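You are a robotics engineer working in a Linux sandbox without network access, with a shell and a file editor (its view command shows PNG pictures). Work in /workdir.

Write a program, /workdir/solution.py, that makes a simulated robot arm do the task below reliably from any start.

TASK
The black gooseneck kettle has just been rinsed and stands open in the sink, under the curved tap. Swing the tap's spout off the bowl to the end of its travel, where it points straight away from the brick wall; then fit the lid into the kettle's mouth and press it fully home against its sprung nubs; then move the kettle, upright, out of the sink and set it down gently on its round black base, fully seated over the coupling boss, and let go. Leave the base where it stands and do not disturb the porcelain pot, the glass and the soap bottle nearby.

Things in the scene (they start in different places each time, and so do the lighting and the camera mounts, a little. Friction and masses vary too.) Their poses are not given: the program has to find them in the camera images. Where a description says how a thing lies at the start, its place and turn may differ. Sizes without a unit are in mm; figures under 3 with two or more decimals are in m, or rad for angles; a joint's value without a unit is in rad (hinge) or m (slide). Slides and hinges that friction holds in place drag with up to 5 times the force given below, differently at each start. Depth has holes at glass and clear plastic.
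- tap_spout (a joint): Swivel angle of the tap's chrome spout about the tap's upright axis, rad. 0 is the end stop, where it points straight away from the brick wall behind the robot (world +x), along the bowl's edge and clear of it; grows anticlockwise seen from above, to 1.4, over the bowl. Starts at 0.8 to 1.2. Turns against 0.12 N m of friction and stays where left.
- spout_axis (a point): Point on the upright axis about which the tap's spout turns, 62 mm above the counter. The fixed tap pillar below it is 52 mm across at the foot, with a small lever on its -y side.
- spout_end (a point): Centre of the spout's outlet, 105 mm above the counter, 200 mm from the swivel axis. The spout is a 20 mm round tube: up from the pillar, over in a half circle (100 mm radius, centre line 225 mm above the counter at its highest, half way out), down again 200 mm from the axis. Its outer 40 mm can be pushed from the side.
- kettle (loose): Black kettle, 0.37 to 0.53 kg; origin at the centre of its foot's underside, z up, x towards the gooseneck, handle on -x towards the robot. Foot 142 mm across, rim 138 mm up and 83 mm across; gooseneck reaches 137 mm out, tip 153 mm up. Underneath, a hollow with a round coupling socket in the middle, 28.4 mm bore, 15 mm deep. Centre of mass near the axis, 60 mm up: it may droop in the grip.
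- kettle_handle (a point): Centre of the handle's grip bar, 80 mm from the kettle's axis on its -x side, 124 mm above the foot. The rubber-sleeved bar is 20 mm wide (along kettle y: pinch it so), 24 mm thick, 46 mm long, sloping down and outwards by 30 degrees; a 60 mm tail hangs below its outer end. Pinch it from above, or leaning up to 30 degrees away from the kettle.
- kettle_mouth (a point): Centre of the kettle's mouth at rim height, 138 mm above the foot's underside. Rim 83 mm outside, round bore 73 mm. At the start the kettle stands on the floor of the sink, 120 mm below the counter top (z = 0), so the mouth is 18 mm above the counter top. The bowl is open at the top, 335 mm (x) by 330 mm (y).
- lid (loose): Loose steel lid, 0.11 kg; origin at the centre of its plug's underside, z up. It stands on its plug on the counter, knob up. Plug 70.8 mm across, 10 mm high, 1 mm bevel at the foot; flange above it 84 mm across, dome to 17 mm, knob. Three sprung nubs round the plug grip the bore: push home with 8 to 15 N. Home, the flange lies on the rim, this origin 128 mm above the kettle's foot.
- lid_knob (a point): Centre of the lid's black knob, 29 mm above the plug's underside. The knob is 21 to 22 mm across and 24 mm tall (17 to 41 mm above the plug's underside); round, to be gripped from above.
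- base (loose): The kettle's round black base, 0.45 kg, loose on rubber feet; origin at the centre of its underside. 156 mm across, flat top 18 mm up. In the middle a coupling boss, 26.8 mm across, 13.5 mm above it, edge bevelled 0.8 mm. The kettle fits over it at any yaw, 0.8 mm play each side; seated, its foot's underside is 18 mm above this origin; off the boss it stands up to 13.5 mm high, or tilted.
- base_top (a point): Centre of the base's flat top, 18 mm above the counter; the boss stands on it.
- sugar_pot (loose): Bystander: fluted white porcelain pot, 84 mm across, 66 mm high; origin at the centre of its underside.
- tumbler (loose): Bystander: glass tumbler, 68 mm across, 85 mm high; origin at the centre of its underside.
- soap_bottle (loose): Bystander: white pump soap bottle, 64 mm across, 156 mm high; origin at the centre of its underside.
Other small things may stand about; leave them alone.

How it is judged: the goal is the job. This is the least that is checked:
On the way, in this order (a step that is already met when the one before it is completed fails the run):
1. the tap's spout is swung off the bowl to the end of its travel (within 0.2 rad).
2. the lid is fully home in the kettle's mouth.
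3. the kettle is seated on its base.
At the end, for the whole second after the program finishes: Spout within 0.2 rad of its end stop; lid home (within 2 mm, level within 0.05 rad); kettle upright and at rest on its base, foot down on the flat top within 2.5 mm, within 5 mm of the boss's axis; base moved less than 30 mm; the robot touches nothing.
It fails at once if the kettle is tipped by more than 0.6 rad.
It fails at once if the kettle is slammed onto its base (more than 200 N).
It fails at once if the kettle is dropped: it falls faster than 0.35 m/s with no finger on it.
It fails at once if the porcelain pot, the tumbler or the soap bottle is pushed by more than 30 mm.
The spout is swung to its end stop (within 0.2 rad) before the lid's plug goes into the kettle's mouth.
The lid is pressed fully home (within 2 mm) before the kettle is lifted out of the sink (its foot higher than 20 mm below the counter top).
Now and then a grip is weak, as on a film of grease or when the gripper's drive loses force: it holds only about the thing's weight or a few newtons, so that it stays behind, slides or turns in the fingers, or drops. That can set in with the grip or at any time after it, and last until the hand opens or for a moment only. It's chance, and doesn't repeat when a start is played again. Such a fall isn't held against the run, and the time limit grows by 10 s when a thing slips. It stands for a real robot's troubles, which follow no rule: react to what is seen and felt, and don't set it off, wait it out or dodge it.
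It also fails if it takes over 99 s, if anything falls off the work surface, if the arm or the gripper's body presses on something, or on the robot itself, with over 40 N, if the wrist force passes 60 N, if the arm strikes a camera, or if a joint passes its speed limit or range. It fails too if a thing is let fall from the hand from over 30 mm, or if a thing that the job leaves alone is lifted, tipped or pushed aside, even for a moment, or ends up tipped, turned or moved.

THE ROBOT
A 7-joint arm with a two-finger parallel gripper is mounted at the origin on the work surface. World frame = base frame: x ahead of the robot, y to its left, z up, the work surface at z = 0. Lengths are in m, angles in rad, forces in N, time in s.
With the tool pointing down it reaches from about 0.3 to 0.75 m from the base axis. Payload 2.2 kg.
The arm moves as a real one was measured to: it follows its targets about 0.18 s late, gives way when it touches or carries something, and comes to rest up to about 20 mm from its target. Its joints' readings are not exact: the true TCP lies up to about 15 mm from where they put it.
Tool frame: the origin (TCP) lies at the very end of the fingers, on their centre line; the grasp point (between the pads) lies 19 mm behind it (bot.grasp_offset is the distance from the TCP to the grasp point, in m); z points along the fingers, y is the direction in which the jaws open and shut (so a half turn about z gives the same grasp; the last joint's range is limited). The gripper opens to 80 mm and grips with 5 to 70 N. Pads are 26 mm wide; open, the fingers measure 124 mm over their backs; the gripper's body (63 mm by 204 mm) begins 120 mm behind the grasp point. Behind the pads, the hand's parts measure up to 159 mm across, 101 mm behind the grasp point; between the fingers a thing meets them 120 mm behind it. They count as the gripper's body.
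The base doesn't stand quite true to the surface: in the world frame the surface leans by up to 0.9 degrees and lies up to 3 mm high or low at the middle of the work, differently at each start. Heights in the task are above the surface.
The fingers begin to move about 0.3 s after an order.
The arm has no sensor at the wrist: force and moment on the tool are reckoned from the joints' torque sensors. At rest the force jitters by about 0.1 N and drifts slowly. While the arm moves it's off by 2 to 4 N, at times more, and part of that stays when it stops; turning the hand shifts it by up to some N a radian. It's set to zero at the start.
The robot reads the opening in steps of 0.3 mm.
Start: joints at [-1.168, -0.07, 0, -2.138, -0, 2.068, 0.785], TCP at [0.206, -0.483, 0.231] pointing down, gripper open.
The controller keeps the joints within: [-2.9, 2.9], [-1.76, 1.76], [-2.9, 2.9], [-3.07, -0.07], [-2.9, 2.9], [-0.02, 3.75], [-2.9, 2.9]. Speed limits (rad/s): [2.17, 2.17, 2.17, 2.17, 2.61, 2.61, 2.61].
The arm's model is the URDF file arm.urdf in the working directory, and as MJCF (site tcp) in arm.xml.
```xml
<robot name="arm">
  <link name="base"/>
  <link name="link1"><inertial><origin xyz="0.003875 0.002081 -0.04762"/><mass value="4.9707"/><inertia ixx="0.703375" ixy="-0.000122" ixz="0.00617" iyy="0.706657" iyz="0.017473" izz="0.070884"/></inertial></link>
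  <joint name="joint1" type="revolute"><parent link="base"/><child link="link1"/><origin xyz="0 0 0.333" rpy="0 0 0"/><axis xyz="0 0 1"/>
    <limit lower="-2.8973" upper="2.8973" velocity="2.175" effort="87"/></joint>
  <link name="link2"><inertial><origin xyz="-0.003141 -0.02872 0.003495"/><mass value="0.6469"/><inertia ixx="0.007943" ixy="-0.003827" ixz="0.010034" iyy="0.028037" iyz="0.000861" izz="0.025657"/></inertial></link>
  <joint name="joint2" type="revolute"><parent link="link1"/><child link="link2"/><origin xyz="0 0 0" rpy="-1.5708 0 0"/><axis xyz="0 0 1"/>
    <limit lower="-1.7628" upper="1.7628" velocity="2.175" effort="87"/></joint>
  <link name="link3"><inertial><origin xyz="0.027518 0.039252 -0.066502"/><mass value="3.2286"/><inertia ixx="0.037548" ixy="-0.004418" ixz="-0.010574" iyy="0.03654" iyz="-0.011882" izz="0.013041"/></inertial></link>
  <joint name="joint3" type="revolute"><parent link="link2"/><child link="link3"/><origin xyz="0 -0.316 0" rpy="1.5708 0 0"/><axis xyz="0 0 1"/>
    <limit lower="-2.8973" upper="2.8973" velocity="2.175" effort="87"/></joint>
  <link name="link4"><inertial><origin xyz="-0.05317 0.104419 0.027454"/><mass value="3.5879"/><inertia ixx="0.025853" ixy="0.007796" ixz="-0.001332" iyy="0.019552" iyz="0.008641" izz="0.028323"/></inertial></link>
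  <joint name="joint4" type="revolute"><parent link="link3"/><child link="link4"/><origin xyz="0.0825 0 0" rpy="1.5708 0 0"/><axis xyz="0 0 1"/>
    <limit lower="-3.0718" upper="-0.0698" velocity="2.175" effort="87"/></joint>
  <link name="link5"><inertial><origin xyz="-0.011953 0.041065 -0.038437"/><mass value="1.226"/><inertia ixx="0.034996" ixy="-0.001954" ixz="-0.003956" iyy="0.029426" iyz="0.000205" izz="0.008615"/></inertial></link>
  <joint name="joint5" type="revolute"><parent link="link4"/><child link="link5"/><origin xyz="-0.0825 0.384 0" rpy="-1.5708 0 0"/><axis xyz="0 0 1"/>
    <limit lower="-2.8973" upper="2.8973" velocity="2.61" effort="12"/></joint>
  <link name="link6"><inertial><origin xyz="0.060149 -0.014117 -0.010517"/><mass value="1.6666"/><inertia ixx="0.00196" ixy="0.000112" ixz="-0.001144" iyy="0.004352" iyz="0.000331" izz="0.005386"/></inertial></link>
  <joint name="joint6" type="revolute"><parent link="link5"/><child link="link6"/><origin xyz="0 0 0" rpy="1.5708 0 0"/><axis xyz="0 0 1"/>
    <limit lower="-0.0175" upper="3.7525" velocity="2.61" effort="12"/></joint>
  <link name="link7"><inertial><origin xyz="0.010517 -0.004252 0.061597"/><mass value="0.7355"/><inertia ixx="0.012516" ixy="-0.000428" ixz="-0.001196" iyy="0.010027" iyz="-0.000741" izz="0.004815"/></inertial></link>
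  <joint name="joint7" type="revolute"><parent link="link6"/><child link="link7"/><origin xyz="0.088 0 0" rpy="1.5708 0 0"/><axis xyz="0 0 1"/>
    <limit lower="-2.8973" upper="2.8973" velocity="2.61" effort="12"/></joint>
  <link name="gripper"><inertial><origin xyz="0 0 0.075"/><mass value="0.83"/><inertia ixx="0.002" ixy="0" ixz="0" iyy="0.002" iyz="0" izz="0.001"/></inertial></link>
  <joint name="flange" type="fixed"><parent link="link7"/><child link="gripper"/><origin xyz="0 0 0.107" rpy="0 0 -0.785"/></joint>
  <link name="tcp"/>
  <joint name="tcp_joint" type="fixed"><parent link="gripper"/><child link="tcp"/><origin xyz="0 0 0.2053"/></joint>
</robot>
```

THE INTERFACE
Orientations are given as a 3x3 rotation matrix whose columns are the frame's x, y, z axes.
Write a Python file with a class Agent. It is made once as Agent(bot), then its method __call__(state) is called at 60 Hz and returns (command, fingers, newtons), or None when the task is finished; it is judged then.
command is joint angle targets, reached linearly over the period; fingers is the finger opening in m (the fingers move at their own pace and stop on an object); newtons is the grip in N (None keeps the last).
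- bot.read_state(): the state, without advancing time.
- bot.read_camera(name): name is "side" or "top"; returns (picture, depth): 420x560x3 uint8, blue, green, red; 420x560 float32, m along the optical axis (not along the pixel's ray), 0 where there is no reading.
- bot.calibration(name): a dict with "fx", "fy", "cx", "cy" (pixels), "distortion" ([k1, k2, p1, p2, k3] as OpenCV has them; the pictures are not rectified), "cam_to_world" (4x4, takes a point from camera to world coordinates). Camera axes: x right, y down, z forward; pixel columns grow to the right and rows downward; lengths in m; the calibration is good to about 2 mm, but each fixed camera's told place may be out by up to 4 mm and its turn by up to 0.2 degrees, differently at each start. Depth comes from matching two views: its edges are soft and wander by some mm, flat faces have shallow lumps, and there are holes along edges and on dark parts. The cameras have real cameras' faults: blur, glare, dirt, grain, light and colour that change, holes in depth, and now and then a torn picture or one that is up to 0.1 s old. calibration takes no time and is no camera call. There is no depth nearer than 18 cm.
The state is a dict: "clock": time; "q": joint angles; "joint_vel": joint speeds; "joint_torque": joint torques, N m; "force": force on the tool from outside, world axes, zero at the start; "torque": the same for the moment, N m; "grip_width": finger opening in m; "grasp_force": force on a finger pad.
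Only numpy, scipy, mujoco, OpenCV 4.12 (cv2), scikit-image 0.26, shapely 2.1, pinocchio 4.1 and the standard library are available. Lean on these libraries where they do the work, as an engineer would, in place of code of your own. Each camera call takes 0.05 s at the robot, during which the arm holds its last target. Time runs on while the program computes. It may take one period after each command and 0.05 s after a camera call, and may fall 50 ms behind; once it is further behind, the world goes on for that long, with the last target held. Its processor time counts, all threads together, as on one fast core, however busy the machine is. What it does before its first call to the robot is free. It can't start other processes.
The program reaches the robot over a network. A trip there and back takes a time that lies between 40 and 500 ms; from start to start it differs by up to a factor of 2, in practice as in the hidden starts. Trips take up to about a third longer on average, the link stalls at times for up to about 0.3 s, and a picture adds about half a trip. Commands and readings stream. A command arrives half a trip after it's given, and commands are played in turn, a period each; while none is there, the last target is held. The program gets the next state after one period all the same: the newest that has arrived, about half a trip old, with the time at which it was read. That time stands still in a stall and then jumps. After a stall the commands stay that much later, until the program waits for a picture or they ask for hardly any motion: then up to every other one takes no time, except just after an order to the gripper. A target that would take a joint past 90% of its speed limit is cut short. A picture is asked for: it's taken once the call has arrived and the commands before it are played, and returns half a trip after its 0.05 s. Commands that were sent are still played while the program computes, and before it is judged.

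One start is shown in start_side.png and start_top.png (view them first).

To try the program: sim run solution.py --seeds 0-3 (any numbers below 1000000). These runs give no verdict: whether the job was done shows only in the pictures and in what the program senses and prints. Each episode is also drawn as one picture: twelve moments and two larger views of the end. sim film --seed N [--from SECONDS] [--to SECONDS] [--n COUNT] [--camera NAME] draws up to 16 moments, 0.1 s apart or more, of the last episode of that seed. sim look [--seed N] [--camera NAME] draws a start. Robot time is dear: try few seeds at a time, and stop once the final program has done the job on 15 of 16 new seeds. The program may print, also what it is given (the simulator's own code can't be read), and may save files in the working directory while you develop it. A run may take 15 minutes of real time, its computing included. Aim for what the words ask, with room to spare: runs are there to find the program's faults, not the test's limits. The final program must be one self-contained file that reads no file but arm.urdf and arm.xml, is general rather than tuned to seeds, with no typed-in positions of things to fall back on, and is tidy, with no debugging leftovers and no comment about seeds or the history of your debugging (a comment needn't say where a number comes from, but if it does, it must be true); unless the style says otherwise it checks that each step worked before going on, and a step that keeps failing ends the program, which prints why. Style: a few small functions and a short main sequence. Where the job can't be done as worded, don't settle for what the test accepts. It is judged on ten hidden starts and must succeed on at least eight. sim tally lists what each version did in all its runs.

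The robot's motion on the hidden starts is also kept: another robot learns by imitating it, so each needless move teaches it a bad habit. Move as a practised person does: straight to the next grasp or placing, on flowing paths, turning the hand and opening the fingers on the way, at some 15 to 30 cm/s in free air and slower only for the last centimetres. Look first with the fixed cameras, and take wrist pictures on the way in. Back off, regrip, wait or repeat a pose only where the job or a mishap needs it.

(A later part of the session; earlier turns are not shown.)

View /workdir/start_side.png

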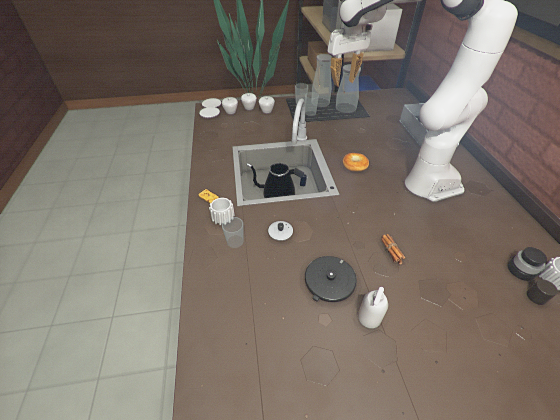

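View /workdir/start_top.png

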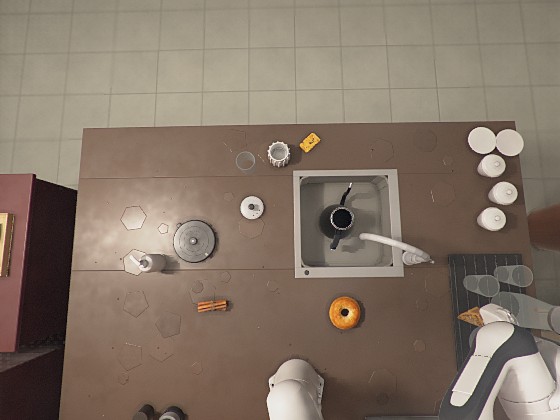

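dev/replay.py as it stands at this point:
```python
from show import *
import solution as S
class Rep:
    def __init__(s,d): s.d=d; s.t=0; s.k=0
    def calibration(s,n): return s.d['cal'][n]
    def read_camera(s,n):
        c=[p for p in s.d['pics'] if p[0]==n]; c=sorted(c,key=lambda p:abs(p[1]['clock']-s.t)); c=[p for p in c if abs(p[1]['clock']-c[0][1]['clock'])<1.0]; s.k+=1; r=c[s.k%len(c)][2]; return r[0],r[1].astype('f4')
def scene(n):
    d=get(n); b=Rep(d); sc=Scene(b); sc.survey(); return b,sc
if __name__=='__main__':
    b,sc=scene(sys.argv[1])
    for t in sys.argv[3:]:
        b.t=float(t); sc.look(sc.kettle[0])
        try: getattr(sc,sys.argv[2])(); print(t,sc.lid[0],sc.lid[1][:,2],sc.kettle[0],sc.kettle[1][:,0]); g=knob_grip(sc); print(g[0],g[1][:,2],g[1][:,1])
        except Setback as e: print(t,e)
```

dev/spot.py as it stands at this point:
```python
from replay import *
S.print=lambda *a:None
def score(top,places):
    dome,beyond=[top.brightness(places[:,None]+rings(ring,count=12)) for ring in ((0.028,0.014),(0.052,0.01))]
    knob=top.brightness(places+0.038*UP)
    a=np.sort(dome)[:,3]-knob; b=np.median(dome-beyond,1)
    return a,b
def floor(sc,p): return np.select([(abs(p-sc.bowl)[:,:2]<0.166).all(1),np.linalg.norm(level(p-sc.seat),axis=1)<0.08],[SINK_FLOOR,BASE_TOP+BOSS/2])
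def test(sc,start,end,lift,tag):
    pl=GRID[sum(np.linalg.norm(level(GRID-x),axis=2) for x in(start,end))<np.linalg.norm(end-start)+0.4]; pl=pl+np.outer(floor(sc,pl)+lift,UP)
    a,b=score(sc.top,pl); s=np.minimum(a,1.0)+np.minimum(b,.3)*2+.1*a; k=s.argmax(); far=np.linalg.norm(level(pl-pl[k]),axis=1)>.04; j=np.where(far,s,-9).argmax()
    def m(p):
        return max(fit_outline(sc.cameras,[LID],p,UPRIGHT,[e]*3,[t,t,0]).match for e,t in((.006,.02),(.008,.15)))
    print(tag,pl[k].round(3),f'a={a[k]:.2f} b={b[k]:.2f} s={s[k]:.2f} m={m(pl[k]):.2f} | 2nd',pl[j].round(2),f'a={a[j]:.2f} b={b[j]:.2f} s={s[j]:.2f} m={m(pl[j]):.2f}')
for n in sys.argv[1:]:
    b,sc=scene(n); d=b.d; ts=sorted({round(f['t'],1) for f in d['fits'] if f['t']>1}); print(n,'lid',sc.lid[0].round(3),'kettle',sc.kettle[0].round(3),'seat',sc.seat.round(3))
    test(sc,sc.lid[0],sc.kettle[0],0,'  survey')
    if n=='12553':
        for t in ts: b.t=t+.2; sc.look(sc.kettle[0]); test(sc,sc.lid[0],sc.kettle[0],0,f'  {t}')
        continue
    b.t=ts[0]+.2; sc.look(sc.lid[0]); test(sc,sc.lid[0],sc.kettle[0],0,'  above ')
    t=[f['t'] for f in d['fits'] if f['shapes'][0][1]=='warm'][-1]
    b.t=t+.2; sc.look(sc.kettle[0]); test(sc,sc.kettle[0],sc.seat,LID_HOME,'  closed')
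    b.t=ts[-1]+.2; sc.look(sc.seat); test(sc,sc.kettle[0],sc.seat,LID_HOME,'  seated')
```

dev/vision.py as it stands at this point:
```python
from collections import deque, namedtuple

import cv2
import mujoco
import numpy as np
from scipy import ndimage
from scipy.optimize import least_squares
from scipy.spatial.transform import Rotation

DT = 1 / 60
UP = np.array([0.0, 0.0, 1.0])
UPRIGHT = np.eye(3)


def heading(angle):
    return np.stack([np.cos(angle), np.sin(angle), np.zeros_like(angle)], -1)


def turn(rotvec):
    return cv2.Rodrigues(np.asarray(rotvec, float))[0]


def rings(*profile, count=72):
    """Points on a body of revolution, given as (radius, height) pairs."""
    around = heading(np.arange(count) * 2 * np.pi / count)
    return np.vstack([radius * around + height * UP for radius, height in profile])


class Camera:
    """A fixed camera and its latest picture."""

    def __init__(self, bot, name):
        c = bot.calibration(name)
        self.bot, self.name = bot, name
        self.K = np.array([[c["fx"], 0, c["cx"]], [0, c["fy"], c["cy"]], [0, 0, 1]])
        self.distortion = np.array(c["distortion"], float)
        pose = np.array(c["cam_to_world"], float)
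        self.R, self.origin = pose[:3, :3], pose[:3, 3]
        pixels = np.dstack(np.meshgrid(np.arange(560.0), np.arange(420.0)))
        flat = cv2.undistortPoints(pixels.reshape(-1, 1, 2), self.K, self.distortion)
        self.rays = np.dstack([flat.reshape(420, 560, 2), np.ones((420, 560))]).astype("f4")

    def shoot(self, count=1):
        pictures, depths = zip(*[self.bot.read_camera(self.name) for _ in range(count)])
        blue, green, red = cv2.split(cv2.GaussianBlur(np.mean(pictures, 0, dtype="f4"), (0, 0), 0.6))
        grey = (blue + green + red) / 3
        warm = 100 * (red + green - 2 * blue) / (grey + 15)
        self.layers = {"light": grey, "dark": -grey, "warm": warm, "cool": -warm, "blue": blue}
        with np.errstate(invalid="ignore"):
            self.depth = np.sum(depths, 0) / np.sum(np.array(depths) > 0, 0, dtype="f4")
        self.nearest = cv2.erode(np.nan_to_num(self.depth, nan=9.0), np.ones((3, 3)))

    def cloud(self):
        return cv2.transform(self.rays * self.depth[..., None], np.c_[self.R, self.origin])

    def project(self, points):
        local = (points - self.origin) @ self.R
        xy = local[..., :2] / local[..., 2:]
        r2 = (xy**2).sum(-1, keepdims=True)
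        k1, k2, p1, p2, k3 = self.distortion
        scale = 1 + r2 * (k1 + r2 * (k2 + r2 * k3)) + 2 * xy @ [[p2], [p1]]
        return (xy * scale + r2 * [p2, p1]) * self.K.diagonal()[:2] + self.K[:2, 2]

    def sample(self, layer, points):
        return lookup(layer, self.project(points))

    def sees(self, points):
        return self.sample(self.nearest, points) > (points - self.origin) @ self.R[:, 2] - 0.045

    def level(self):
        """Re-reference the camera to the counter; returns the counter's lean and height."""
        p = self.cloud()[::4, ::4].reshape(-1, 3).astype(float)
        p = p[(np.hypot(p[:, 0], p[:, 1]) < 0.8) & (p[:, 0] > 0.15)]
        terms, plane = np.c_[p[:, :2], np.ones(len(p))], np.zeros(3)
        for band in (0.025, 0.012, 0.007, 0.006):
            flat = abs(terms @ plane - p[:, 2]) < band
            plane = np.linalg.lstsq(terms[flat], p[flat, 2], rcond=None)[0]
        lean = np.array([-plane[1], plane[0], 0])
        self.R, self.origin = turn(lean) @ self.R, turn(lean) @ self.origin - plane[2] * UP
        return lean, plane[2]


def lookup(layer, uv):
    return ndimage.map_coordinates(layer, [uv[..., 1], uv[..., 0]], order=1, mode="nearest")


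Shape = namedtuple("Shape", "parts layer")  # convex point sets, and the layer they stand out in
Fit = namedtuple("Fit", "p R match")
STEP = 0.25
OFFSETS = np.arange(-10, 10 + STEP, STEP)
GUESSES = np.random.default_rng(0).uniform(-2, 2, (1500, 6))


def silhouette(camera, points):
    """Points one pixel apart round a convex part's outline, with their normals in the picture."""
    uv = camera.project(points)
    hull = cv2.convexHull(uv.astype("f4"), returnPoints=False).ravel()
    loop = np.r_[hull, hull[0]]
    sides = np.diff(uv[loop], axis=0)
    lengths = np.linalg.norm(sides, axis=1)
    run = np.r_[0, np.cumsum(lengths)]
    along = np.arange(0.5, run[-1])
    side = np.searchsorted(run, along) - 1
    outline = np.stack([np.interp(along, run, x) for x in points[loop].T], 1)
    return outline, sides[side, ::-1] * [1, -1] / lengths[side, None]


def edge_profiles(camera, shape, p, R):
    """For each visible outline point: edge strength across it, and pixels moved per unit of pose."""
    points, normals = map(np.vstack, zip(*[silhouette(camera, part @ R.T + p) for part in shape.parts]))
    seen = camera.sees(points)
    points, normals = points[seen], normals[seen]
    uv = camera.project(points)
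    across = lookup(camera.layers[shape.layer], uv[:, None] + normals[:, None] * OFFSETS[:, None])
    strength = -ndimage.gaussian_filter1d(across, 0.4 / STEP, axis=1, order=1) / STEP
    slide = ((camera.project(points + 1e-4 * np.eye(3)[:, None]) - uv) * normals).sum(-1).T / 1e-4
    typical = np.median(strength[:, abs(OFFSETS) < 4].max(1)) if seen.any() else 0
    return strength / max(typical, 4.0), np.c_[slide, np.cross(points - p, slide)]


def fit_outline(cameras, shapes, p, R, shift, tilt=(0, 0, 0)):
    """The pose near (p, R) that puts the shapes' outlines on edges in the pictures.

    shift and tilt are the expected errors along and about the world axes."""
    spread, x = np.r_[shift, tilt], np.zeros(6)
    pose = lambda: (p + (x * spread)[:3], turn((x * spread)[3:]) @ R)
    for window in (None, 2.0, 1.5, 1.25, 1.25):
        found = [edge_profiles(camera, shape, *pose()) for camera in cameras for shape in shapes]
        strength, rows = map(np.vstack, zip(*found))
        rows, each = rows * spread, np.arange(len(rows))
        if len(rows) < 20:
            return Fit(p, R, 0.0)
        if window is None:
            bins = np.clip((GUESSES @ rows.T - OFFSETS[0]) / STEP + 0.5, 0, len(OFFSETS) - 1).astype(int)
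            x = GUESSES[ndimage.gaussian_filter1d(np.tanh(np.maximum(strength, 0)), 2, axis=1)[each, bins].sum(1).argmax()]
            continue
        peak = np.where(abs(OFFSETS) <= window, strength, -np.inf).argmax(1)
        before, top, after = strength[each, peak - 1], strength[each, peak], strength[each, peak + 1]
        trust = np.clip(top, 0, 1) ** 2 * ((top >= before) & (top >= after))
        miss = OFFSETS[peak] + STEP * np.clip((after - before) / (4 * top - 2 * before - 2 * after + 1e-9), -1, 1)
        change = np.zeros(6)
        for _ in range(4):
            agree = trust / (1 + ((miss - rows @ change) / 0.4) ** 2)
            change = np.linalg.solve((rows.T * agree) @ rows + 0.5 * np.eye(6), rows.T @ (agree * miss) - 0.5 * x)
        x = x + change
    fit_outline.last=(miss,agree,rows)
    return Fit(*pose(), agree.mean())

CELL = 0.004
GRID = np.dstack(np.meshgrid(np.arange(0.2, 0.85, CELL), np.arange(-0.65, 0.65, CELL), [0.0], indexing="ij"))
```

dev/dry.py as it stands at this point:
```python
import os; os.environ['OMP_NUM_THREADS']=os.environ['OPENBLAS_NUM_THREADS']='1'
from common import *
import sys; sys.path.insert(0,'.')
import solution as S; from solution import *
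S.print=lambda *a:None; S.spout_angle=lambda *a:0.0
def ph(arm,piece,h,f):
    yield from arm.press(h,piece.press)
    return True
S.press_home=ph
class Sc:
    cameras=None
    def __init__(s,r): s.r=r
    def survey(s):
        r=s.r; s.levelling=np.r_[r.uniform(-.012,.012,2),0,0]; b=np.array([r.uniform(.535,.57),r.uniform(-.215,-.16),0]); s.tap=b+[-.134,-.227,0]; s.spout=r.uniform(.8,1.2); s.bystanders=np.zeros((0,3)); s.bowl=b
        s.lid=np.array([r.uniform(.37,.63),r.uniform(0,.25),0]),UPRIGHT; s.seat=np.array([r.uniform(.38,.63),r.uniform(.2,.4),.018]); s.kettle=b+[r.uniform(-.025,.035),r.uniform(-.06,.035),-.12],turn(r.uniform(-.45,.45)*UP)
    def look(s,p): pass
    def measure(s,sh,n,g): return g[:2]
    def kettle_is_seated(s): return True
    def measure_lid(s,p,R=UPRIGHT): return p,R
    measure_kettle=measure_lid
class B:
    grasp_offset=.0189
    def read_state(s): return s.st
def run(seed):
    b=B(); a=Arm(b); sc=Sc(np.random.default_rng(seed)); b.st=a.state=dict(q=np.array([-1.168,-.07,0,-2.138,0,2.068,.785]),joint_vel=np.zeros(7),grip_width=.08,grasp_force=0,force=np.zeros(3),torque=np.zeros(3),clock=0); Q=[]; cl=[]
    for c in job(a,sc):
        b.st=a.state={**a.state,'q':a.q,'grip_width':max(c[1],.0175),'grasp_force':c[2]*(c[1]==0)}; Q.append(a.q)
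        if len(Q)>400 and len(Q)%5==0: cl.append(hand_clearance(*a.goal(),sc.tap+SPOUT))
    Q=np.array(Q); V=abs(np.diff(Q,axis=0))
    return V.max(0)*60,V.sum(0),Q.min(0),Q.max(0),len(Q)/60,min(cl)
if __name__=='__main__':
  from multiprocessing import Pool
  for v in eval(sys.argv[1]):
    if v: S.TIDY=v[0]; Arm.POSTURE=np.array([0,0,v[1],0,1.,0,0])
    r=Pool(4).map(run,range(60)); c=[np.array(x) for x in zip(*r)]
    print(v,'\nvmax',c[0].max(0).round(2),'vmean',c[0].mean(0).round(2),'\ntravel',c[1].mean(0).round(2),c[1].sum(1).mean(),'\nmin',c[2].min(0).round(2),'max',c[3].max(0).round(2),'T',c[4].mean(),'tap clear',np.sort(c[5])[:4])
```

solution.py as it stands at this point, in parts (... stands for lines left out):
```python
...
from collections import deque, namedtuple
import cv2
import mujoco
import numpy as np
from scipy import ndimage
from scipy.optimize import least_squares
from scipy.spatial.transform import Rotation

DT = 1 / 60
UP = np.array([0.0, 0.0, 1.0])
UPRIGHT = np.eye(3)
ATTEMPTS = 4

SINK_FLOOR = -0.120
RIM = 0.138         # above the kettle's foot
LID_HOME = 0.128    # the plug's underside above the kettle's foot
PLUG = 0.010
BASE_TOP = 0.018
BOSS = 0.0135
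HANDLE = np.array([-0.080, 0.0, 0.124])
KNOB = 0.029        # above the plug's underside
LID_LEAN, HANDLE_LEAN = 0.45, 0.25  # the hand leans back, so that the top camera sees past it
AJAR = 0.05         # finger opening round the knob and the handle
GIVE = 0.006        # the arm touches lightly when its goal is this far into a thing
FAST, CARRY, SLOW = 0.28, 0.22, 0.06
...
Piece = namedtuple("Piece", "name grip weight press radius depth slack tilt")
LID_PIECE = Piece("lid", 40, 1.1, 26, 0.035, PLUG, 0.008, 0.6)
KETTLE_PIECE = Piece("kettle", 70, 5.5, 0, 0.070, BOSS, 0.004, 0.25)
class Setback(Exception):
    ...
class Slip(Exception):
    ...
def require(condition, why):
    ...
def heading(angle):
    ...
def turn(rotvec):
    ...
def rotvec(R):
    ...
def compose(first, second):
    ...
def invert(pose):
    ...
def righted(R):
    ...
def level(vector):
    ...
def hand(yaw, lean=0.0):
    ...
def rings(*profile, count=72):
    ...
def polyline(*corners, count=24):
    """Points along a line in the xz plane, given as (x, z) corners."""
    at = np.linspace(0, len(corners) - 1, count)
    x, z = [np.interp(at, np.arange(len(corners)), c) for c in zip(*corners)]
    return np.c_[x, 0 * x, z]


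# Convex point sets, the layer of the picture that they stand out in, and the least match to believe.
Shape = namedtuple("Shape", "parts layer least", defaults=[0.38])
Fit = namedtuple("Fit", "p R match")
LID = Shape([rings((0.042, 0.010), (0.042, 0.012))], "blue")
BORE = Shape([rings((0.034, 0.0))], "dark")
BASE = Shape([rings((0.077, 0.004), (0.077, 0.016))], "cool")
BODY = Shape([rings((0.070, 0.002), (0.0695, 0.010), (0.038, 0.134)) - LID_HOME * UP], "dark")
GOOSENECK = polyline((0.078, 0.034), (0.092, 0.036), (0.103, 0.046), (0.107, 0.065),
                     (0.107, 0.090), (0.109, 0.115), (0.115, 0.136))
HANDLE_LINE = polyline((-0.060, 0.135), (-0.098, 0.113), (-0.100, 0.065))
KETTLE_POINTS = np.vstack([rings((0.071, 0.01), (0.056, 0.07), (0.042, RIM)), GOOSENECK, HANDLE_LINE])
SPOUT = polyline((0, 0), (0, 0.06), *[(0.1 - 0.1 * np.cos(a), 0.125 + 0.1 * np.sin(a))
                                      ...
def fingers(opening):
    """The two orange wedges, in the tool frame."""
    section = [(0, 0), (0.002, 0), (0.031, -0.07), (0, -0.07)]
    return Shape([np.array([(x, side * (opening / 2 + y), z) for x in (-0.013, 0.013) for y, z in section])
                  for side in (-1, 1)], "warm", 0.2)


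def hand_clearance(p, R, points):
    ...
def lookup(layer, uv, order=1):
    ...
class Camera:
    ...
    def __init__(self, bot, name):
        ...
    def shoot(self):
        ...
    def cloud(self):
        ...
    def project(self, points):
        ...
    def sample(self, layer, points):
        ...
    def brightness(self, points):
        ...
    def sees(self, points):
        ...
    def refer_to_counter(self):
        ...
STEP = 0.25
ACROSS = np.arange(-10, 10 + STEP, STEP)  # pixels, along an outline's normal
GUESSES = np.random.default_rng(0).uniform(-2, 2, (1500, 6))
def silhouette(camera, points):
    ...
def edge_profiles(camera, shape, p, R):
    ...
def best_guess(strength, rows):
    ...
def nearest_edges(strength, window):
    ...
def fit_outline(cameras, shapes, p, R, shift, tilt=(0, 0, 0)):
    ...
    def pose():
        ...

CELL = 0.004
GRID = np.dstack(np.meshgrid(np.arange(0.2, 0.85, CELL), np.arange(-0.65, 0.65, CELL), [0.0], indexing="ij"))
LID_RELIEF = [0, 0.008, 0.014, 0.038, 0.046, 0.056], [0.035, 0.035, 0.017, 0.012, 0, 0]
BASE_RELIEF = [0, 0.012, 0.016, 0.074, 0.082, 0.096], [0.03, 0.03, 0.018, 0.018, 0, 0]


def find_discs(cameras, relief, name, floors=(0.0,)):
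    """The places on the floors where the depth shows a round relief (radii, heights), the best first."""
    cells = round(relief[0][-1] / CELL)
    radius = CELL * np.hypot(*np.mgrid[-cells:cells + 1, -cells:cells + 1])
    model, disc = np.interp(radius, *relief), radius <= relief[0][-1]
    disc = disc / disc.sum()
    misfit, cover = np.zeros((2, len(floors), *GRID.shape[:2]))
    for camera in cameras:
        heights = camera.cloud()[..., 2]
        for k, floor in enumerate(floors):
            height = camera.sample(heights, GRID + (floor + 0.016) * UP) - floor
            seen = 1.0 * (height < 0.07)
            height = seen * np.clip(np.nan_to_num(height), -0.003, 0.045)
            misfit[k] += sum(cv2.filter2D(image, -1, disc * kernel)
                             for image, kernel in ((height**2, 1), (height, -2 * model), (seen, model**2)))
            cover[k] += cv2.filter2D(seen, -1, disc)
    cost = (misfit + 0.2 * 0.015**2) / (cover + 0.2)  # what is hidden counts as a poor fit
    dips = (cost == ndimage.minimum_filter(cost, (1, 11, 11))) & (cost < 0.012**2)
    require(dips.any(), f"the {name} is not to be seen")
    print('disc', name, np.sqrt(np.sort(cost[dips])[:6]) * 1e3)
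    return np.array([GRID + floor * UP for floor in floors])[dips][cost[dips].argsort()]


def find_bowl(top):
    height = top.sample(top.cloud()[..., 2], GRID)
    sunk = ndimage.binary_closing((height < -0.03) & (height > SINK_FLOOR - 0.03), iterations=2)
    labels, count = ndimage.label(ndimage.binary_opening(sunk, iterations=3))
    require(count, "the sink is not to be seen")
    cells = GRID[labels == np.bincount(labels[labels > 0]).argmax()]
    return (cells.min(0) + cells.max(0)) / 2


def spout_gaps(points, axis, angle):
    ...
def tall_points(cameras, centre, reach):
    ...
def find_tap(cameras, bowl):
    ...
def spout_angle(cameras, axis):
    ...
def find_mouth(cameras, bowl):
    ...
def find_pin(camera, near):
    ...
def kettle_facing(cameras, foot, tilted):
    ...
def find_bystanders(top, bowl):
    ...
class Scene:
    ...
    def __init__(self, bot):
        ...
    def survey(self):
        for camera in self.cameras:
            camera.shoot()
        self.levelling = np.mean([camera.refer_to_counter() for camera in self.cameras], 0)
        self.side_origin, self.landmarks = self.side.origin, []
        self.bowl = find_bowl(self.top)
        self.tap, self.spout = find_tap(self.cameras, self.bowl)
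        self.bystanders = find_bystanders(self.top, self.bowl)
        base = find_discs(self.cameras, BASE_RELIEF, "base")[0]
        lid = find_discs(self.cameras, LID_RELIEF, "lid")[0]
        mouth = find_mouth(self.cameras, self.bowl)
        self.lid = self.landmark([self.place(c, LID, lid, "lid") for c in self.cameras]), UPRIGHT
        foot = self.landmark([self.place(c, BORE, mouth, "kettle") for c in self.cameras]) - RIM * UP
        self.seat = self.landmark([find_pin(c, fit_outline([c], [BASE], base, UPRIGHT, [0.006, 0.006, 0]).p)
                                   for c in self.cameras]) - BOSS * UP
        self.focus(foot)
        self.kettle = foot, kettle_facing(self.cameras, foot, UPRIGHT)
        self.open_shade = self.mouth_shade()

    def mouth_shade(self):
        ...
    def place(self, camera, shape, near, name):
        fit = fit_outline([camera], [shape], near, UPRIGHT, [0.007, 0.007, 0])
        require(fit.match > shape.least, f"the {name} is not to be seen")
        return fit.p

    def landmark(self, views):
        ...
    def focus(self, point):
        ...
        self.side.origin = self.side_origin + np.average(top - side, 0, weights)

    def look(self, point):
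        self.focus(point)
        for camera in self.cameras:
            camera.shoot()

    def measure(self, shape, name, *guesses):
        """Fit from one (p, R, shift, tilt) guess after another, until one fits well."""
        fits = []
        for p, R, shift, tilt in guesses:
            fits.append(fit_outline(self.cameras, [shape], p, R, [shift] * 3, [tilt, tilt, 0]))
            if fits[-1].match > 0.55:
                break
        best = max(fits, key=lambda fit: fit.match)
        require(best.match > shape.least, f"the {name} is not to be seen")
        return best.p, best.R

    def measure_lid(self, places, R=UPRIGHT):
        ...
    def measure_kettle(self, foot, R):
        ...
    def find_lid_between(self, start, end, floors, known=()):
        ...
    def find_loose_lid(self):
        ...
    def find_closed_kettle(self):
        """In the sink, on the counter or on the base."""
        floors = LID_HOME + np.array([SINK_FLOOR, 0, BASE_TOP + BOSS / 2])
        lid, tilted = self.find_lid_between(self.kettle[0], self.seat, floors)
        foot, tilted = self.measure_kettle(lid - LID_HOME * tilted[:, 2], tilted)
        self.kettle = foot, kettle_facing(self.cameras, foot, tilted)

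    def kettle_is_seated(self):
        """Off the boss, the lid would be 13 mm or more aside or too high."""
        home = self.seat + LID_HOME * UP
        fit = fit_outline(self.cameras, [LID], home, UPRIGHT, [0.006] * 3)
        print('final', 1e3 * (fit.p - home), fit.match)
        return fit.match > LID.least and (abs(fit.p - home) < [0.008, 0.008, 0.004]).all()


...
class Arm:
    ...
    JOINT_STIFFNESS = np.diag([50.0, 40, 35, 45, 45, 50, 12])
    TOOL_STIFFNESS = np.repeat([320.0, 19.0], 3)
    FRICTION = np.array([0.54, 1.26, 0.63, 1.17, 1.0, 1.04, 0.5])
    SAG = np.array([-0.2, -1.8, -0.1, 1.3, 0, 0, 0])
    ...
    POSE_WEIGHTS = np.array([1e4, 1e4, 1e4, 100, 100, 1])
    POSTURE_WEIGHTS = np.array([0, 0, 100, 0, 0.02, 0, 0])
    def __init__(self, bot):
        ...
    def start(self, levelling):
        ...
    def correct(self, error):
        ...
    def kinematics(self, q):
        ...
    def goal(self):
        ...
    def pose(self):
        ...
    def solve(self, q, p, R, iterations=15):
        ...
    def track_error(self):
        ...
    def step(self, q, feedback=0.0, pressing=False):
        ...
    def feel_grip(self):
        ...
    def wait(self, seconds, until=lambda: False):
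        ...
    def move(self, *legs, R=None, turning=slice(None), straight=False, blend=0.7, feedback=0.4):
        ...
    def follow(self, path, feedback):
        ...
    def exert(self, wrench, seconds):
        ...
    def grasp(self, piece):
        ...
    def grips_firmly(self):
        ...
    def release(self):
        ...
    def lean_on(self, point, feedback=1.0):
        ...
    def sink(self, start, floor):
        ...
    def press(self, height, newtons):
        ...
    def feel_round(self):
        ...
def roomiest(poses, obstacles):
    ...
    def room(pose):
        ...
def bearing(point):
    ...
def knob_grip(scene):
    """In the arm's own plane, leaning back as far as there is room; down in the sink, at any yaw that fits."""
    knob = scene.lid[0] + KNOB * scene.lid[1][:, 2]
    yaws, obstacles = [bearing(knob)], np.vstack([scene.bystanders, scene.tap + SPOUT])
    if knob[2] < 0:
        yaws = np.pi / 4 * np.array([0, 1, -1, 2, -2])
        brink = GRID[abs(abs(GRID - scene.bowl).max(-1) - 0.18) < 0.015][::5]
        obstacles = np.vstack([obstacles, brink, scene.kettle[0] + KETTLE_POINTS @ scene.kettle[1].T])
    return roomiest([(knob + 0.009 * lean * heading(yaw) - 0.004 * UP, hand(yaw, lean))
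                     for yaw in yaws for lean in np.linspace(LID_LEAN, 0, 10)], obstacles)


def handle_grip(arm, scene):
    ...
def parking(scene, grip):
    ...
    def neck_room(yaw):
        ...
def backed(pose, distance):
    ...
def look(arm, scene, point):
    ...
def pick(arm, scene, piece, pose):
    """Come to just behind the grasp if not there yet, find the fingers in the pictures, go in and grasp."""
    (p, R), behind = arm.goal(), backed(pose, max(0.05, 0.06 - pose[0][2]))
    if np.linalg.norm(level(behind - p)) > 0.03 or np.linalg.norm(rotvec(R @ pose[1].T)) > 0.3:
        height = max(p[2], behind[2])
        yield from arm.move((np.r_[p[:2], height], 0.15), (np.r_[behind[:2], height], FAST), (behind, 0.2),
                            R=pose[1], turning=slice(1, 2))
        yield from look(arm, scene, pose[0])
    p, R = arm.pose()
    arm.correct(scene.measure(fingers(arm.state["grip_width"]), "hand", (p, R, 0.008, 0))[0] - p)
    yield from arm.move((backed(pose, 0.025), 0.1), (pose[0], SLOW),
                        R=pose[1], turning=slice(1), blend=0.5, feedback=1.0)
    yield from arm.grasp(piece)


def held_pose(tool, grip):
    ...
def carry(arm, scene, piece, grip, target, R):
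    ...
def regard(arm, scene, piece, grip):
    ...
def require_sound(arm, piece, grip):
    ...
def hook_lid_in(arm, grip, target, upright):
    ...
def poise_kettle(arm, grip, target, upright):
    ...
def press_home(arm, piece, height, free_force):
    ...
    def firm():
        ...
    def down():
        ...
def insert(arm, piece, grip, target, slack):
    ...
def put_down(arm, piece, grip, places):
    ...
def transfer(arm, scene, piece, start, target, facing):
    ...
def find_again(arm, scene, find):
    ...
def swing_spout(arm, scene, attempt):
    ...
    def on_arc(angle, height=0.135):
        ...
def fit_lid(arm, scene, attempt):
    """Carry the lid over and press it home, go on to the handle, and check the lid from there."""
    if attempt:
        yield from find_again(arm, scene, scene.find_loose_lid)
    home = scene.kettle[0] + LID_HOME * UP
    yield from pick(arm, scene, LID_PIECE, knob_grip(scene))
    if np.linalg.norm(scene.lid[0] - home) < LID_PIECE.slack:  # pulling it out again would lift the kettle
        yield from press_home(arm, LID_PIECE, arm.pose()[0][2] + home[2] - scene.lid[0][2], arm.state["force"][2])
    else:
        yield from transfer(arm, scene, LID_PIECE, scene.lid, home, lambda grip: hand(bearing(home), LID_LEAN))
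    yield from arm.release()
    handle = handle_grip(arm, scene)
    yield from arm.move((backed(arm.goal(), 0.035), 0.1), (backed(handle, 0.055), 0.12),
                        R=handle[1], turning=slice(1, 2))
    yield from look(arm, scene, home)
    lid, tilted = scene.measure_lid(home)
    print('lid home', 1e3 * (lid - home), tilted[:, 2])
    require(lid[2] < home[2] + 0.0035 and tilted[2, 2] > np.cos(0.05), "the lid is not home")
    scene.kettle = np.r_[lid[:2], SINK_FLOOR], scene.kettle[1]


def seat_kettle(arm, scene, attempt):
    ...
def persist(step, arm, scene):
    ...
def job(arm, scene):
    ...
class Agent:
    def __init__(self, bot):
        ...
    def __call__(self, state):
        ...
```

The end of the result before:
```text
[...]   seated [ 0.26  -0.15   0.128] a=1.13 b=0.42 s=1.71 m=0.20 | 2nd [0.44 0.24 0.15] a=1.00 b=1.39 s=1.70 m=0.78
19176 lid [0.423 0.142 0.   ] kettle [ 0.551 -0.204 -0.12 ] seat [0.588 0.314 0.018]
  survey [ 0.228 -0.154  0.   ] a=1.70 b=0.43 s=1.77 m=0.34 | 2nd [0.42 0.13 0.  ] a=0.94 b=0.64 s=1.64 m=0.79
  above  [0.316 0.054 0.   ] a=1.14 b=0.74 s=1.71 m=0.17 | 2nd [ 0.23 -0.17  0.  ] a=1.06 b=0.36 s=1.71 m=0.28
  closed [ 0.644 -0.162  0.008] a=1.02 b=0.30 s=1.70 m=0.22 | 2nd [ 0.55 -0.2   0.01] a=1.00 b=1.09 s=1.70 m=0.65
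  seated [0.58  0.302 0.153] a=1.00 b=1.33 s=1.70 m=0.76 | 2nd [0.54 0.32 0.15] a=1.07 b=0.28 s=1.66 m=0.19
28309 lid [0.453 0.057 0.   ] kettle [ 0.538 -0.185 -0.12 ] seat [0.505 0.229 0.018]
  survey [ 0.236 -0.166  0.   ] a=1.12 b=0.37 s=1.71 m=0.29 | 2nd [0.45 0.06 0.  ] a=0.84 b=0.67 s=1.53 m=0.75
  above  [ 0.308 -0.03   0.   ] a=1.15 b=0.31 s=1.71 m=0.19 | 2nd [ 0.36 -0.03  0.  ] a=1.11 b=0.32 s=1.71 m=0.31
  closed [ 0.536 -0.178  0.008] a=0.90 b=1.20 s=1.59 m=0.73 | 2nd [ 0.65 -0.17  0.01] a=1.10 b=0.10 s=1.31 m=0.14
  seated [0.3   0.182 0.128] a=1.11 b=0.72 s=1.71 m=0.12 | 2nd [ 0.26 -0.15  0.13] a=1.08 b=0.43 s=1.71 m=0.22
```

```bash
cd /workdir && python - <<'EOF'
s=open('dev/spot.py').read()
s=s.replace("s=np.minimum(a,1.0)+np.minimum(b,.3)*2+.1*a;","s=np.clip(a,0,1)*np.clip(b,0,1)*(sc.top.sees(pl[:,None]+rings((0.028,0.014),count=12)).mean(1)>0.5);")
open('dev/spot.py','w').write(s)
EOF
python dev/spot.py 12553 14356 14361 14353 14357 18185 18029 18315 19176 28309 2>&1 | grep -v ^disc
```

```text
12553 lid [0.511 0.106 0.   ] kettle [ 0.565 -0.196 -0.12 ] seat [0.409 0.372 0.018]
  survey [0.512 0.102 0.   ] a=0.84 b=0.68 s=0.57 m=0.77 | 2nd [ 0.23 -0.17  0.  ] a=1.01 b=0.33 s=0.33 m=0.24
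  8.5 [0.508 0.102 0.   ] a=0.76 b=0.65 s=0.49 m=0.76 | 2nd [ 0.23 -0.17  0.  ] a=0.76 b=0.30 s=0.23 m=0.19
  15.7 [0.772 0.138 0.   ] a=0.47 b=0.48 s=0.22 m=0.32 | 2nd [0.8  0.01 0.  ] a=0.33 b=0.59 s=0.20 m=0.31
  21.4 [0.772 0.138 0.   ] a=0.47 b=0.47 s=0.22 m=0.31 | 2nd [0.8  0.01 0.  ] a=0.34 b=0.59 s=0.20 m=0.29
  24.4 [0.772 0.138 0.   ] a=0.47 b=0.47 s=0.22 m=0.31 | 2nd [0.8  0.01 0.  ] a=0.34 b=0.59 s=0.20 m=0.30
  26.4 [0.772 0.138 0.   ] a=0.47 b=0.48 s=0.23 m=0.31 | 2nd [0.8  0.01 0.  ] a=0.35 b=0.60 s=0.21 m=0.30
  28.1 [0.768 0.138 0.   ] a=0.47 b=0.46 s=0.22 m=0.30 | 2nd [0.79 0.   0.  ] a=0.32 b=0.64 s=0.20 m=0.28
  31.6 [0.772 0.138 0.   ] a=0.47 b=0.48 s=0.22 m=0.31 | 2nd [0.8  0.01 0.  ] a=0.34 b=0.59 s=0.20 m=0.29
14356 lid [0.611 0.098 0.   ] kettle [ 0.534 -0.197 -0.12 ] seat [0.513 0.382 0.018]
  survey [0.604 0.098 0.   ] a=0.94 b=0.70 s=0.66 m=0.74 | 2nd [0.74 0.09 0.  ] a=0.43 b=0.66 s=0.28 m=0.39
  above  [0.616 0.102 0.   ] a=0.77 b=0.59 s=0.45 m=0.64 | 2nd [0.74 0.09 0.  ] a=0.42 b=0.66 s=0.28 m=0.39
  closed [ 0.528 -0.19   0.008] a=0.98 b=1.20 s=0.98 m=0.82 | 2nd [0.71 0.08 0.13] a=0.59 b=0.66 s=0.39 m=0.29
  seated [0.508 0.374 0.153] a=0.92 b=1.14 s=0.92 m=0.78 | 2nd [ 0.26 -0.15  0.13] a=1.09 b=0.45 s=0.45 m=0.29
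14361 lid [0.62  0.129 0.   ] kettle [ 0.553 -0.222 -0.12 ] seat [0.444 0.265 0.018]
  survey [0.624 0.13  0.   ] a=0.84 b=0.75 s=0.63 m=0.83 | 2nd [0.76 0.21 0.  ] a=0.26 b=0.50 s=0.13 m=0.35
  above  [0.62  0.134 0.   ] a=0.93 b=0.70 s=0.65 m=0.79 | 2nd [0.76 0.19 0.  ] a=0.33 b=0.69 s=0.22 m=0.37
  closed [ 0.552 -0.214  0.008] a=0.89 b=1.06 s=0.89 m=0.68 | 2nd [0.73 0.18 0.13] a=0.47 b=0.73 s=0.34 m=0.29
  seated [0.444 0.266 0.153] a=0.80 b=1.23 s=0.80 m=0.66 | 2nd [0.73 0.18 0.13] a=0.46 b=0.75 s=0.34 m=0.27
14353 lid [0.488 0.109 0.   ] kettle [ 0.555 -0.252 -0.12 ] seat [0.453 0.322 0.018]
  survey [0.492 0.106 0.   ] a=0.92 b=0.68 s=0.62 m=0.77 | 2nd [ 0.22 -0.16  0.  ] a=1.07 b=0.46 s=0.46 m=0.36
  above  [0.492 0.11  0.   ] a=0.90 b=0.67 s=0.60 m=0.76 | 2nd [ 0.22 -0.16  0.  ] a=1.10 b=0.42 s=0.42 m=0.34
  closed [ 0.56  -0.25   0.008] a=0.96 b=1.04 s=0.96 m=0.66 | 2nd [0.7  0.02 0.13] a=0.24 b=0.72 s=0.17 m=0.25
  seated [0.452 0.31  0.153] a=0.93 b=1.38 s=0.93 m=0.77 | 2nd [ 0.24 -0.14  0.13] a=1.03 b=0.41 s=0.41 m=0.20
14357 lid [0.628 0.047 0.   ] kettle [ 0.532 -0.153 -0.12 ] seat [0.63  0.235 0.018]
  survey [0.628 0.042 0.   ] a=0.52 b=0.38 s=0.20 m=0.70 | 2nd [0.77 0.06 0.  ] a=0.25 b=0.28 s=0.07 m=0.34
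  above  [0.632 0.05  0.   ] a=0.56 b=0.36 s=0.20 m=0.69 | 2nd [0.77 0.06 0.  ] a=0.29 b=0.31 s=0.09 m=0.33
  closed [ 0.532 -0.15   0.008] a=0.50 b=0.49 s=0.24 m=0.63 | 2nd [0.74 0.06 0.13] a=0.27 b=0.31 s=0.08 m=0.26
  seated [0.632 0.23  0.153] a=0.60 b=0.85 s=0.51 m=0.66 | 2nd [ 0.25 -0.15  0.13] a=0.43 b=0.23 s=0.10 m=0.24
18185 lid [0.657 0.084 0.   ] kettle [ 0.559 -0.232 -0.12 ] seat [0.388 0.182 0.018]
  survey [0.652 0.078 0.   ] a=0.96 b=0.62 s=0.60 m=0.81 | 2nd [ 0.44 -0.41  0.  ] a=0.48 b=0.23 s=0.11 m=0.29
  above  [0.664 0.082 0.   ] a=0.65 b=0.63 s=0.41 m=0.82 | 2nd [ 0.44 -0.41  0.  ] a=0.37 b=0.22 s=0.08 m=0.18
  closed [ 0.556 -0.226  0.008] a=0.93 b=0.73 s=0.68 m=0.65 | 2nd [ 0.24 -0.14  0.13] a=0.72 b=0.31 s=0.22 m=0.21
  seated [ 0.244 -0.146  0.128] a=1.11 b=0.52 s=0.52 m=0.14 | 2nd [0.39 0.18 0.15] a=0.37 b=0.70 s=0.26 m=0.67
18029 lid [0.502 0.085 0.   ] kettle [ 0.549 -0.188 -0.12 ] seat [0.478 0.365 0.018]
  survey [0.496 0.082 0.   ] a=0.90 b=0.60 s=0.54 m=0.83 | 2nd [ 0.23 -0.16  0.  ] a=0.99 b=0.45 s=0.44 m=0.29
  above  [ 0.228 -0.162  0.   ] a=0.94 b=0.57 s=0.54 m=0.31 | 2nd [0.5  0.08 0.  ] a=0.78 b=0.61 s=0.48 m=0.80
  closed [ 0.544 -0.182  0.008] a=0.95 b=1.17 s=0.95 m=0.70 | 2nd [ 0.4  -0.03  0.13] a=0.59 b=0.30 s=0.18 m=0.22
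  seated [0.476 0.354 0.153] a=0.95 b=1.09 s=0.95 m=0.80 | 2nd [ 0.26 -0.14  0.13] a=1.18 b=0.48 s=0.48 m=0.20
18315 lid [0.584 0.094 0.   ] kettle [ 0.543 -0.189 -0.12 ] seat [0.445 0.247 0.018]
  survey [0.588 0.098 0.   ] a=0.84 b=0.72 s=0.61 m=0.80 | 2nd [0.82 0.06 0.  ] a=0.35 b=0.44 s=0.15 m=0.33
  above  [0.588 0.094 0.   ] a=0.71 b=0.62 s=0.44 m=0.80 | 2nd [0.82 0.08 0.  ] a=0.30 b=0.54 s=0.16 m=0.36
  closed [ 0.54  -0.182  0.008] a=0.92 b=1.11 s=0.92 m=0.75 | 2nd [0.78 0.06 0.13] a=0.51 b=0.51 s=0.26 m=0.21
  seated [0.44  0.238 0.153] a=1.00 b=1.39 s=1.00 m=0.78 | 2nd [ 0.26 -0.15  0.13] a=0.98 b=0.47 s=0.46 m=0.18
19176 lid [0.423 0.142 0.   ] kettle [ 0.551 -0.204 -0.12 ] seat [0.588 0.314 0.018]
  survey [0.428 0.142 0.   ] a=0.83 b=0.74 s=0.62 m=0.79 | 2nd [ 0.22 -0.16  0.  ] a=1.17 b=0.53 s=0.53 m=0.27
  above  [0.428 0.142 0.   ] a=0.82 b=0.68 s=0.56 m=0.80 | 2nd [ 0.23 -0.16  0.  ] a=1.01 b=0.42 s=0.42 m=0.27
  closed [ 0.552 -0.202  0.008] a=1.00 b=1.09 s=1.00 m=0.65 | 2nd [0.71 0.15 0.13] a=0.56 b=0.66 s=0.37 m=0.24
  seated [0.58  0.302 0.153] a=1.00 b=1.33 s=1.00 m=0.76 | 2nd [ 0.24 -0.14  0.13] a=0.89 b=0.47 s=0.42 m=0.23
28309 lid [0.453 0.057 0.   ] kettle [ 0.538 -0.185 -0.12 ] seat [0.505 0.229 0.018]
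  survey [0.452 0.054 0.   ] a=0.82 b=0.70 s=0.57 m=0.75 | 2nd [ 0.23 -0.18  0.  ] a=1.04 b=0.44 s=0.44 m=0.30
  above  [0.452 0.054 0.   ] a=0.78 b=0.69 s=0.54 m=0.74 | 2nd [ 0.23 -0.18  0.  ] a=0.92 b=0.43 s=0.40 m=0.33
  closed [ 0.536 -0.178  0.008] a=0.90 b=1.20 s=0.90 m=0.73 | 2nd [0.74 0.03 0.13] a=0.47 b=0.58 s=0.27 m=0.20
  seated [0.496 0.222 0.153] a=0.92 b=1.39 s=0.92 m=0.77 | 2nd [ 0.25 -0.15  0.13] a=1.00 b=0.53 s=0.53 m=0.24
```

```bash
cd /workdir && python - <<'EOF'
s=open('solution.py').read()
def rep(a,b):
    global s
    assert s.count(a)==1,a
    s=s.replace(a,b)
def between(a,b,new):
    global s
    i=s.index(a); j=s.index(b,i); s=s[:i]+new+s[j:]
between("def find_discs(","def find_bowl",'''def find_disc(cameras, relief, name):
    """Where on the counter the depth best shows a round relief (radii, heights)."""
    cells = round(relief[0][-1] / CELL)
    radius = CELL * np.hypot(*np.mgrid[-cells:cells + 1, -cells:cells + 1])
    model, disc = np.interp(radius, *relief), radius <= relief[0][-1]
    disc, misfit, cover = disc / disc.sum(), 0, 0
    for camera in cameras:
        height = camera.sample(camera.cloud()[..., 2], GRID + 0.016 * UP).astype(float)
        seen = 1.0 * (height < 0.07)
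        height = seen * np.clip(np.nan_to_num(height), -0.003, 0.045)
        misfit += sum(cv2.filter2D(image, -1, disc * kernel)
                      for image, kernel in ((height**2, 1), (height, -2 * model), (seen, model**2)))
        cover += cv2.filter2D(seen, -1, disc)
    cost = (misfit + 0.2 * 0.015**2) / (cover + 0.2)  # what is hidden counts as a poor fit
    print('disc', name, np.sqrt(cost.min()) * 1e3)
    require(cost.min() < 0.009**2, f"the {name} is not to be seen")
    return GRID.reshape(-1, 3)[cost.argmin()]


def spot_knobs(top, places):
    """The few places, well apart, that look most like a dark knob on a bright dome."""
    on_dome = places[:, None] + rings((0.028, 0.014), count=12)
    dome, beyond = top.brightness(on_dome), top.brightness(places[:, None] + rings((0.052, 0.01), count=12))
    contrasts = np.quantile(dome, 0.3, axis=1) - top.brightness(places + 0.038 * UP), np.median(dome - beyond, 1)
    score = np.clip(contrasts, 0, 1).prod(0) * (top.sees(on_dome).mean(1) > 0.5)
    for _ in range(6):
        best = places[score.argmax()]
        score[np.linalg.norm(level(places - best), axis=1) < 0.04] = -1
        yield best


''')
rep('''        base = find_discs(self.cameras, BASE_RELIEF, "base")[0]
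        lid = find_discs(self.cameras, LID_RELIEF, "lid")[0]
''','''        base, lid = find_disc(self.cameras, BASE_RELIEF, "base"), find_disc(self.cameras, LID_RELIEF, "lid")
''')
rep('''# Convex point sets, the layer of the picture that they stand out in, and the least match to believe.
Shape = namedtuple("Shape", "parts layer least", defaults=[0.38])''','''Shape = namedtuple("Shape", "parts layer")  # convex point sets, and the layer they stand out in''')
rep('''"warm", 0.2)''','''"warm")''')
rep('''require(fit.match > shape.least,''','''require(fit.match > 0.3,''')
rep("fit.match > LID.least and","fit.match > 0.35 and")
between("    def measure(self","    def kettle_is_seated",'''    def measure(self, shape, name, guesses, least=0.35):
        """Fit from one (p, R, shift, tilt) guess after another, until one matches well."""
        fits = []
        for p, R, shift, tilt in guesses:
            fits.append(fit_outline(self.cameras, [shape], p, R, [shift] * 3, [tilt, tilt, 0]))
            if fits[-1].match > 0.55:
                break
        best = max(fits, key=lambda fit: fit.match)
        require(best.match > least, f"the {name} is not to be seen")
        return best.p, best.R

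    def measure_hand(self, p, R, opening):
        return self.measure(fingers(opening), "hand", [(p, R, 0.008, 0)], least=0.2)[0]

    def measure_lid(self, p, R):
        return self.measure(LID, "lid", [(p, R, 0.006, 0.02), (p, R, 0.008, 0.15)])

    def measure_kettle(self, foot, R):
        """The pose of the kettle with its lid on; it may have drooped about its handle."""
        droops = [R @ turn([0, droop, 0]) for droop in (0, 0.2, 0.4, 0.6, 0.8, 1.0)]
        lid = self.measure(LID, "kettle", [(foot + R @ HANDLE + D @ (LID_HOME * UP - HANDLE), D, 0.009, 0.06)
                                           for D in droops])
        fit = fit_outline(self.cameras, [LID, BODY], *lid, [0.001] * 3, [0.04, 0.04, 0])
        return fit.p - LID_HOME * fit.R[:, 2], fit.R

    def floor_between(self, start, end):
        """Points on the counter, the sink's floor and the base, near the way from start to end."""
        way = sum(np.linalg.norm(level(GRID - point), axis=2) for point in (start, end))
        places = GRID[way < np.linalg.norm(level(end - start)) + 0.4]
        places[abs(places - self.bowl).max(1) < BOWL, 2] = SINK_FLOOR
        places[np.linalg.norm(places - self.seat, axis=1) < 0.08, 2] = BASE_TOP + BOSS / 2
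        return places

    def find_lid(self, places):
        return self.measure(LID, "lid", [(p, UPRIGHT, 0.007, 0.12) for p in spot_knobs(self.top, places)], least=0.45)

    def find_loose_lid(self):
        """On the kettle if its mouth is covered, or else wherever it may have fallen."""
        mouth = self.kettle[0] + RIM * UP
        if self.mouth_shade() > self.open_shade + 0.7:
            self.lid = self.find_lid(mouth + rings(*[(radius, -PLUG / 2) for radius in np.arange(0, 0.04, CELL)]))
        else:
            self.lid = self.find_lid(self.floor_between(self.lid[0], mouth))
            self.kettle = self.place(self.top, BORE, mouth, "kettle") - RIM * UP, self.kettle[1]

    def find_closed_kettle(self):
        lid, tilted = self.find_lid(self.floor_between(self.kettle[0], self.seat) + LID_HOME * UP)
        foot, tilted = self.measure_kettle(lid - LID_HOME * tilted[:, 2], tilted)
        self.kettle = foot, kettle_facing(self.cameras, foot, tilted)

''')
rep("SINK_FLOOR = -0.120\n","SINK_FLOOR = -0.120\nBOWL = 0.166        # half its width\n")
rep("abs(abs(GRID - scene.bowl).max(-1) - 0.18) < 0.015","abs(abs(GRID - scene.bowl).max(-1) - BOWL - 0.015) < 0.015")
rep('''arm.correct(scene.measure(fingers(arm.state["grip_width"]), "hand", (p, R, 0.008, 0))[0] - p)''','''arm.correct(scene.measure_hand(p, R, arm.state["grip_width"]) - p)''')
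rep("scene.measure_lid(home)","scene.measure_lid(home, UPRIGHT)")
open('solution.py','w').write(s)
d=open('dev/dry.py').read()
d=d.replace("def measure(s,sh,n,g): return g[:2]","def measure_hand(s,p,R,o): return p")
open('dev/dry.py','w').write(d)
EOF
python dev/replay.py 12553 find_loose_lid 8.7 16 21.6 24.6 28.3 31.8; python dev/replay.py 7329 find_loose_lid 16 22.5; python dev/replay.py 32654 find_loose_lid 17 28.7;  python dev/replay.py 32654 find_closed_kettle 37.6 56.7;python dev/replay.py 14431 find_loose_lid 17.3;  python dev/replay.py 14431 find_closed_kettle 31.8 42.5; python dev/replay.py 9555 find_closed_kettle 34.1 36.7
```

```text
disc base 5.9409560182822645
disc lid 6.0043792235307745
8.7 [0.51   0.1056 0.0011] [0.0049 0.0181 0.9998] [ 0.5648 -0.196  -0.12  ] [0.996  0.0899 0.    ]
[0.5142 0.1069 0.0261] [ 0.4259  0.0886 -0.9004] [ 0.2036 -0.9791  0.    ]
16 the lid is not to be seen
21.6 [ 0.549  -0.0907 -0.1225] [0.115  0.0017 0.9934] [ 0.5654 -0.1971 -0.12  ] [0.996  0.0899 0.    ]
[ 0.5523 -0.0902 -0.0977] [ 0.      0.05   -0.9988] [ 1. -0.  0.]
24.6 [ 0.5489 -0.0869 -0.1225] [ 0.0923 -0.0163  0.9956] [ 0.5649 -0.1967 -0.12  ] [0.996  0.0899 0.    ]
[ 0.5515 -0.087  -0.0976] [ 0.      0.05   -0.9988] [ 1. -0.  0.]
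28.3 [ 0.549  -0.0871 -0.1232] [ 0.097  -0.0227  0.995 ] [ 0.565  -0.1967 -0.12  ] [0.996  0.0899 0.    ]
[ 0.5518 -0.0873 -0.0984] [ 0.      0.05   -0.9988] [ 1. -0.  0.]
31.8 [ 0.5486 -0.0897 -0.1225] [ 0.1321 -0.0342  0.9906] [ 0.5654 -0.197  -0.12  ] [0.996  0.0899 0.    ]
[ 0.5525 -0.0902 -0.0977] [ 0.      0.05   -0.9988] [ 1. -0.  0.]
disc base 6.041459353004767
disc lid 6.330418254290249
16 [ 0.5475 -0.0869 -0.1225] [ 0.0213 -0.0059  0.9998] [ 0.5653 -0.1972 -0.12  ] [0.996  0.0899 0.    ]
[ 0.5481 -0.0867 -0.0975] [ 0.      0.05   -0.9988] [ 1. -0.  0.]
22.5 [ 0.5473 -0.0892 -0.122 ] [ 0.0682 -0.0083  0.9976] [ 0.5657 -0.1976 -0.12  ] [0.996  0.0899 0.    ]
[ 0.5493 -0.089  -0.097 ] [ 0.      0.05   -0.9988] [ 1. -0.  0.]
disc base 6.041459353004767
disc lid 6.330418254290249
17 [ 0.5471 -0.0205  0.0012] [0.0048 0.0083 1.    ] [ 0.5582 -0.1909 -0.12  ] [0.996  0.0899 0.    ]
[ 0.5513 -0.0204  0.0262] [ 0.4347 -0.0161 -0.9004] [-0.037  -0.9993  0.    ]
28.7 [ 0.5567 -0.1906  0.0086] [0.0251 0.0562 0.9981] [ 0.5582 -0.1909 -0.12  ] [0.996  0.0899 0.    ]
[ 0.5613 -0.1902  0.0335] [ 0.4119 -0.1396 -0.9004] [-0.321  -0.9471  0.    ]
disc base 6.041459353004767
disc lid 6.330418254290249
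37.6 [0.5106 0.1057 0.    ] [0. 0. 1.] [ 0.5604 -0.1916 -0.1198] [ 0.994   0.1091 -0.0038]
[0.5146 0.1065 0.025 ] [ 0.4259  0.0882 -0.9004] [ 0.2027 -0.9792  0.    ]
56.7 [0.5106 0.1057 0.    ] [0. 0. 1.] [0.4024 0.368  0.0183] [ 0.9352  0.3521 -0.0368]
[0.5146 0.1065 0.025 ] [ 0.4259  0.0882 -0.9004] [ 0.2027 -0.9792  0.    ]
disc base 5.573845990131137
disc lid 6.211634540164844
17.3 [ 0.55   -0.1616  0.0185] [0.027  0.0158 0.9995] [ 0.5572 -0.1841 -0.12  ] [ 0.9211 -0.3894  0.    ]
[ 0.5547 -0.1623  0.0435] [ 0.4175 -0.1222 -0.9004] [-0.2808 -0.9598  0.    ]
disc base 5.573845990131137
disc lid 6.211634540164844
31.8 [0.4739 0.0839 0.    ] [0. 0. 1.] [ 0.5537 -0.1886 -0.1189] [ 0.9287 -0.3709 -0.0081]
[0.4779 0.0847 0.025 ] [ 0.4283  0.0759 -0.9004] [ 0.1744 -0.9847  0.    ]
42.5 [0.4739 0.0839 0.    ] [0. 0. 1.] [ 0.5168 -0.1874 -0.1188] [ 0.9427 -0.3334 -0.0109]
[0.4779 0.0847 0.025 ] [ 0.4283  0.0759 -0.9004] [ 0.1744 -0.9847  0.    ]
disc base 5.573845990131137
disc lid 6.211634540164844
34.1 the lid is not to be seen
36.7 the lid is not to be seen
```

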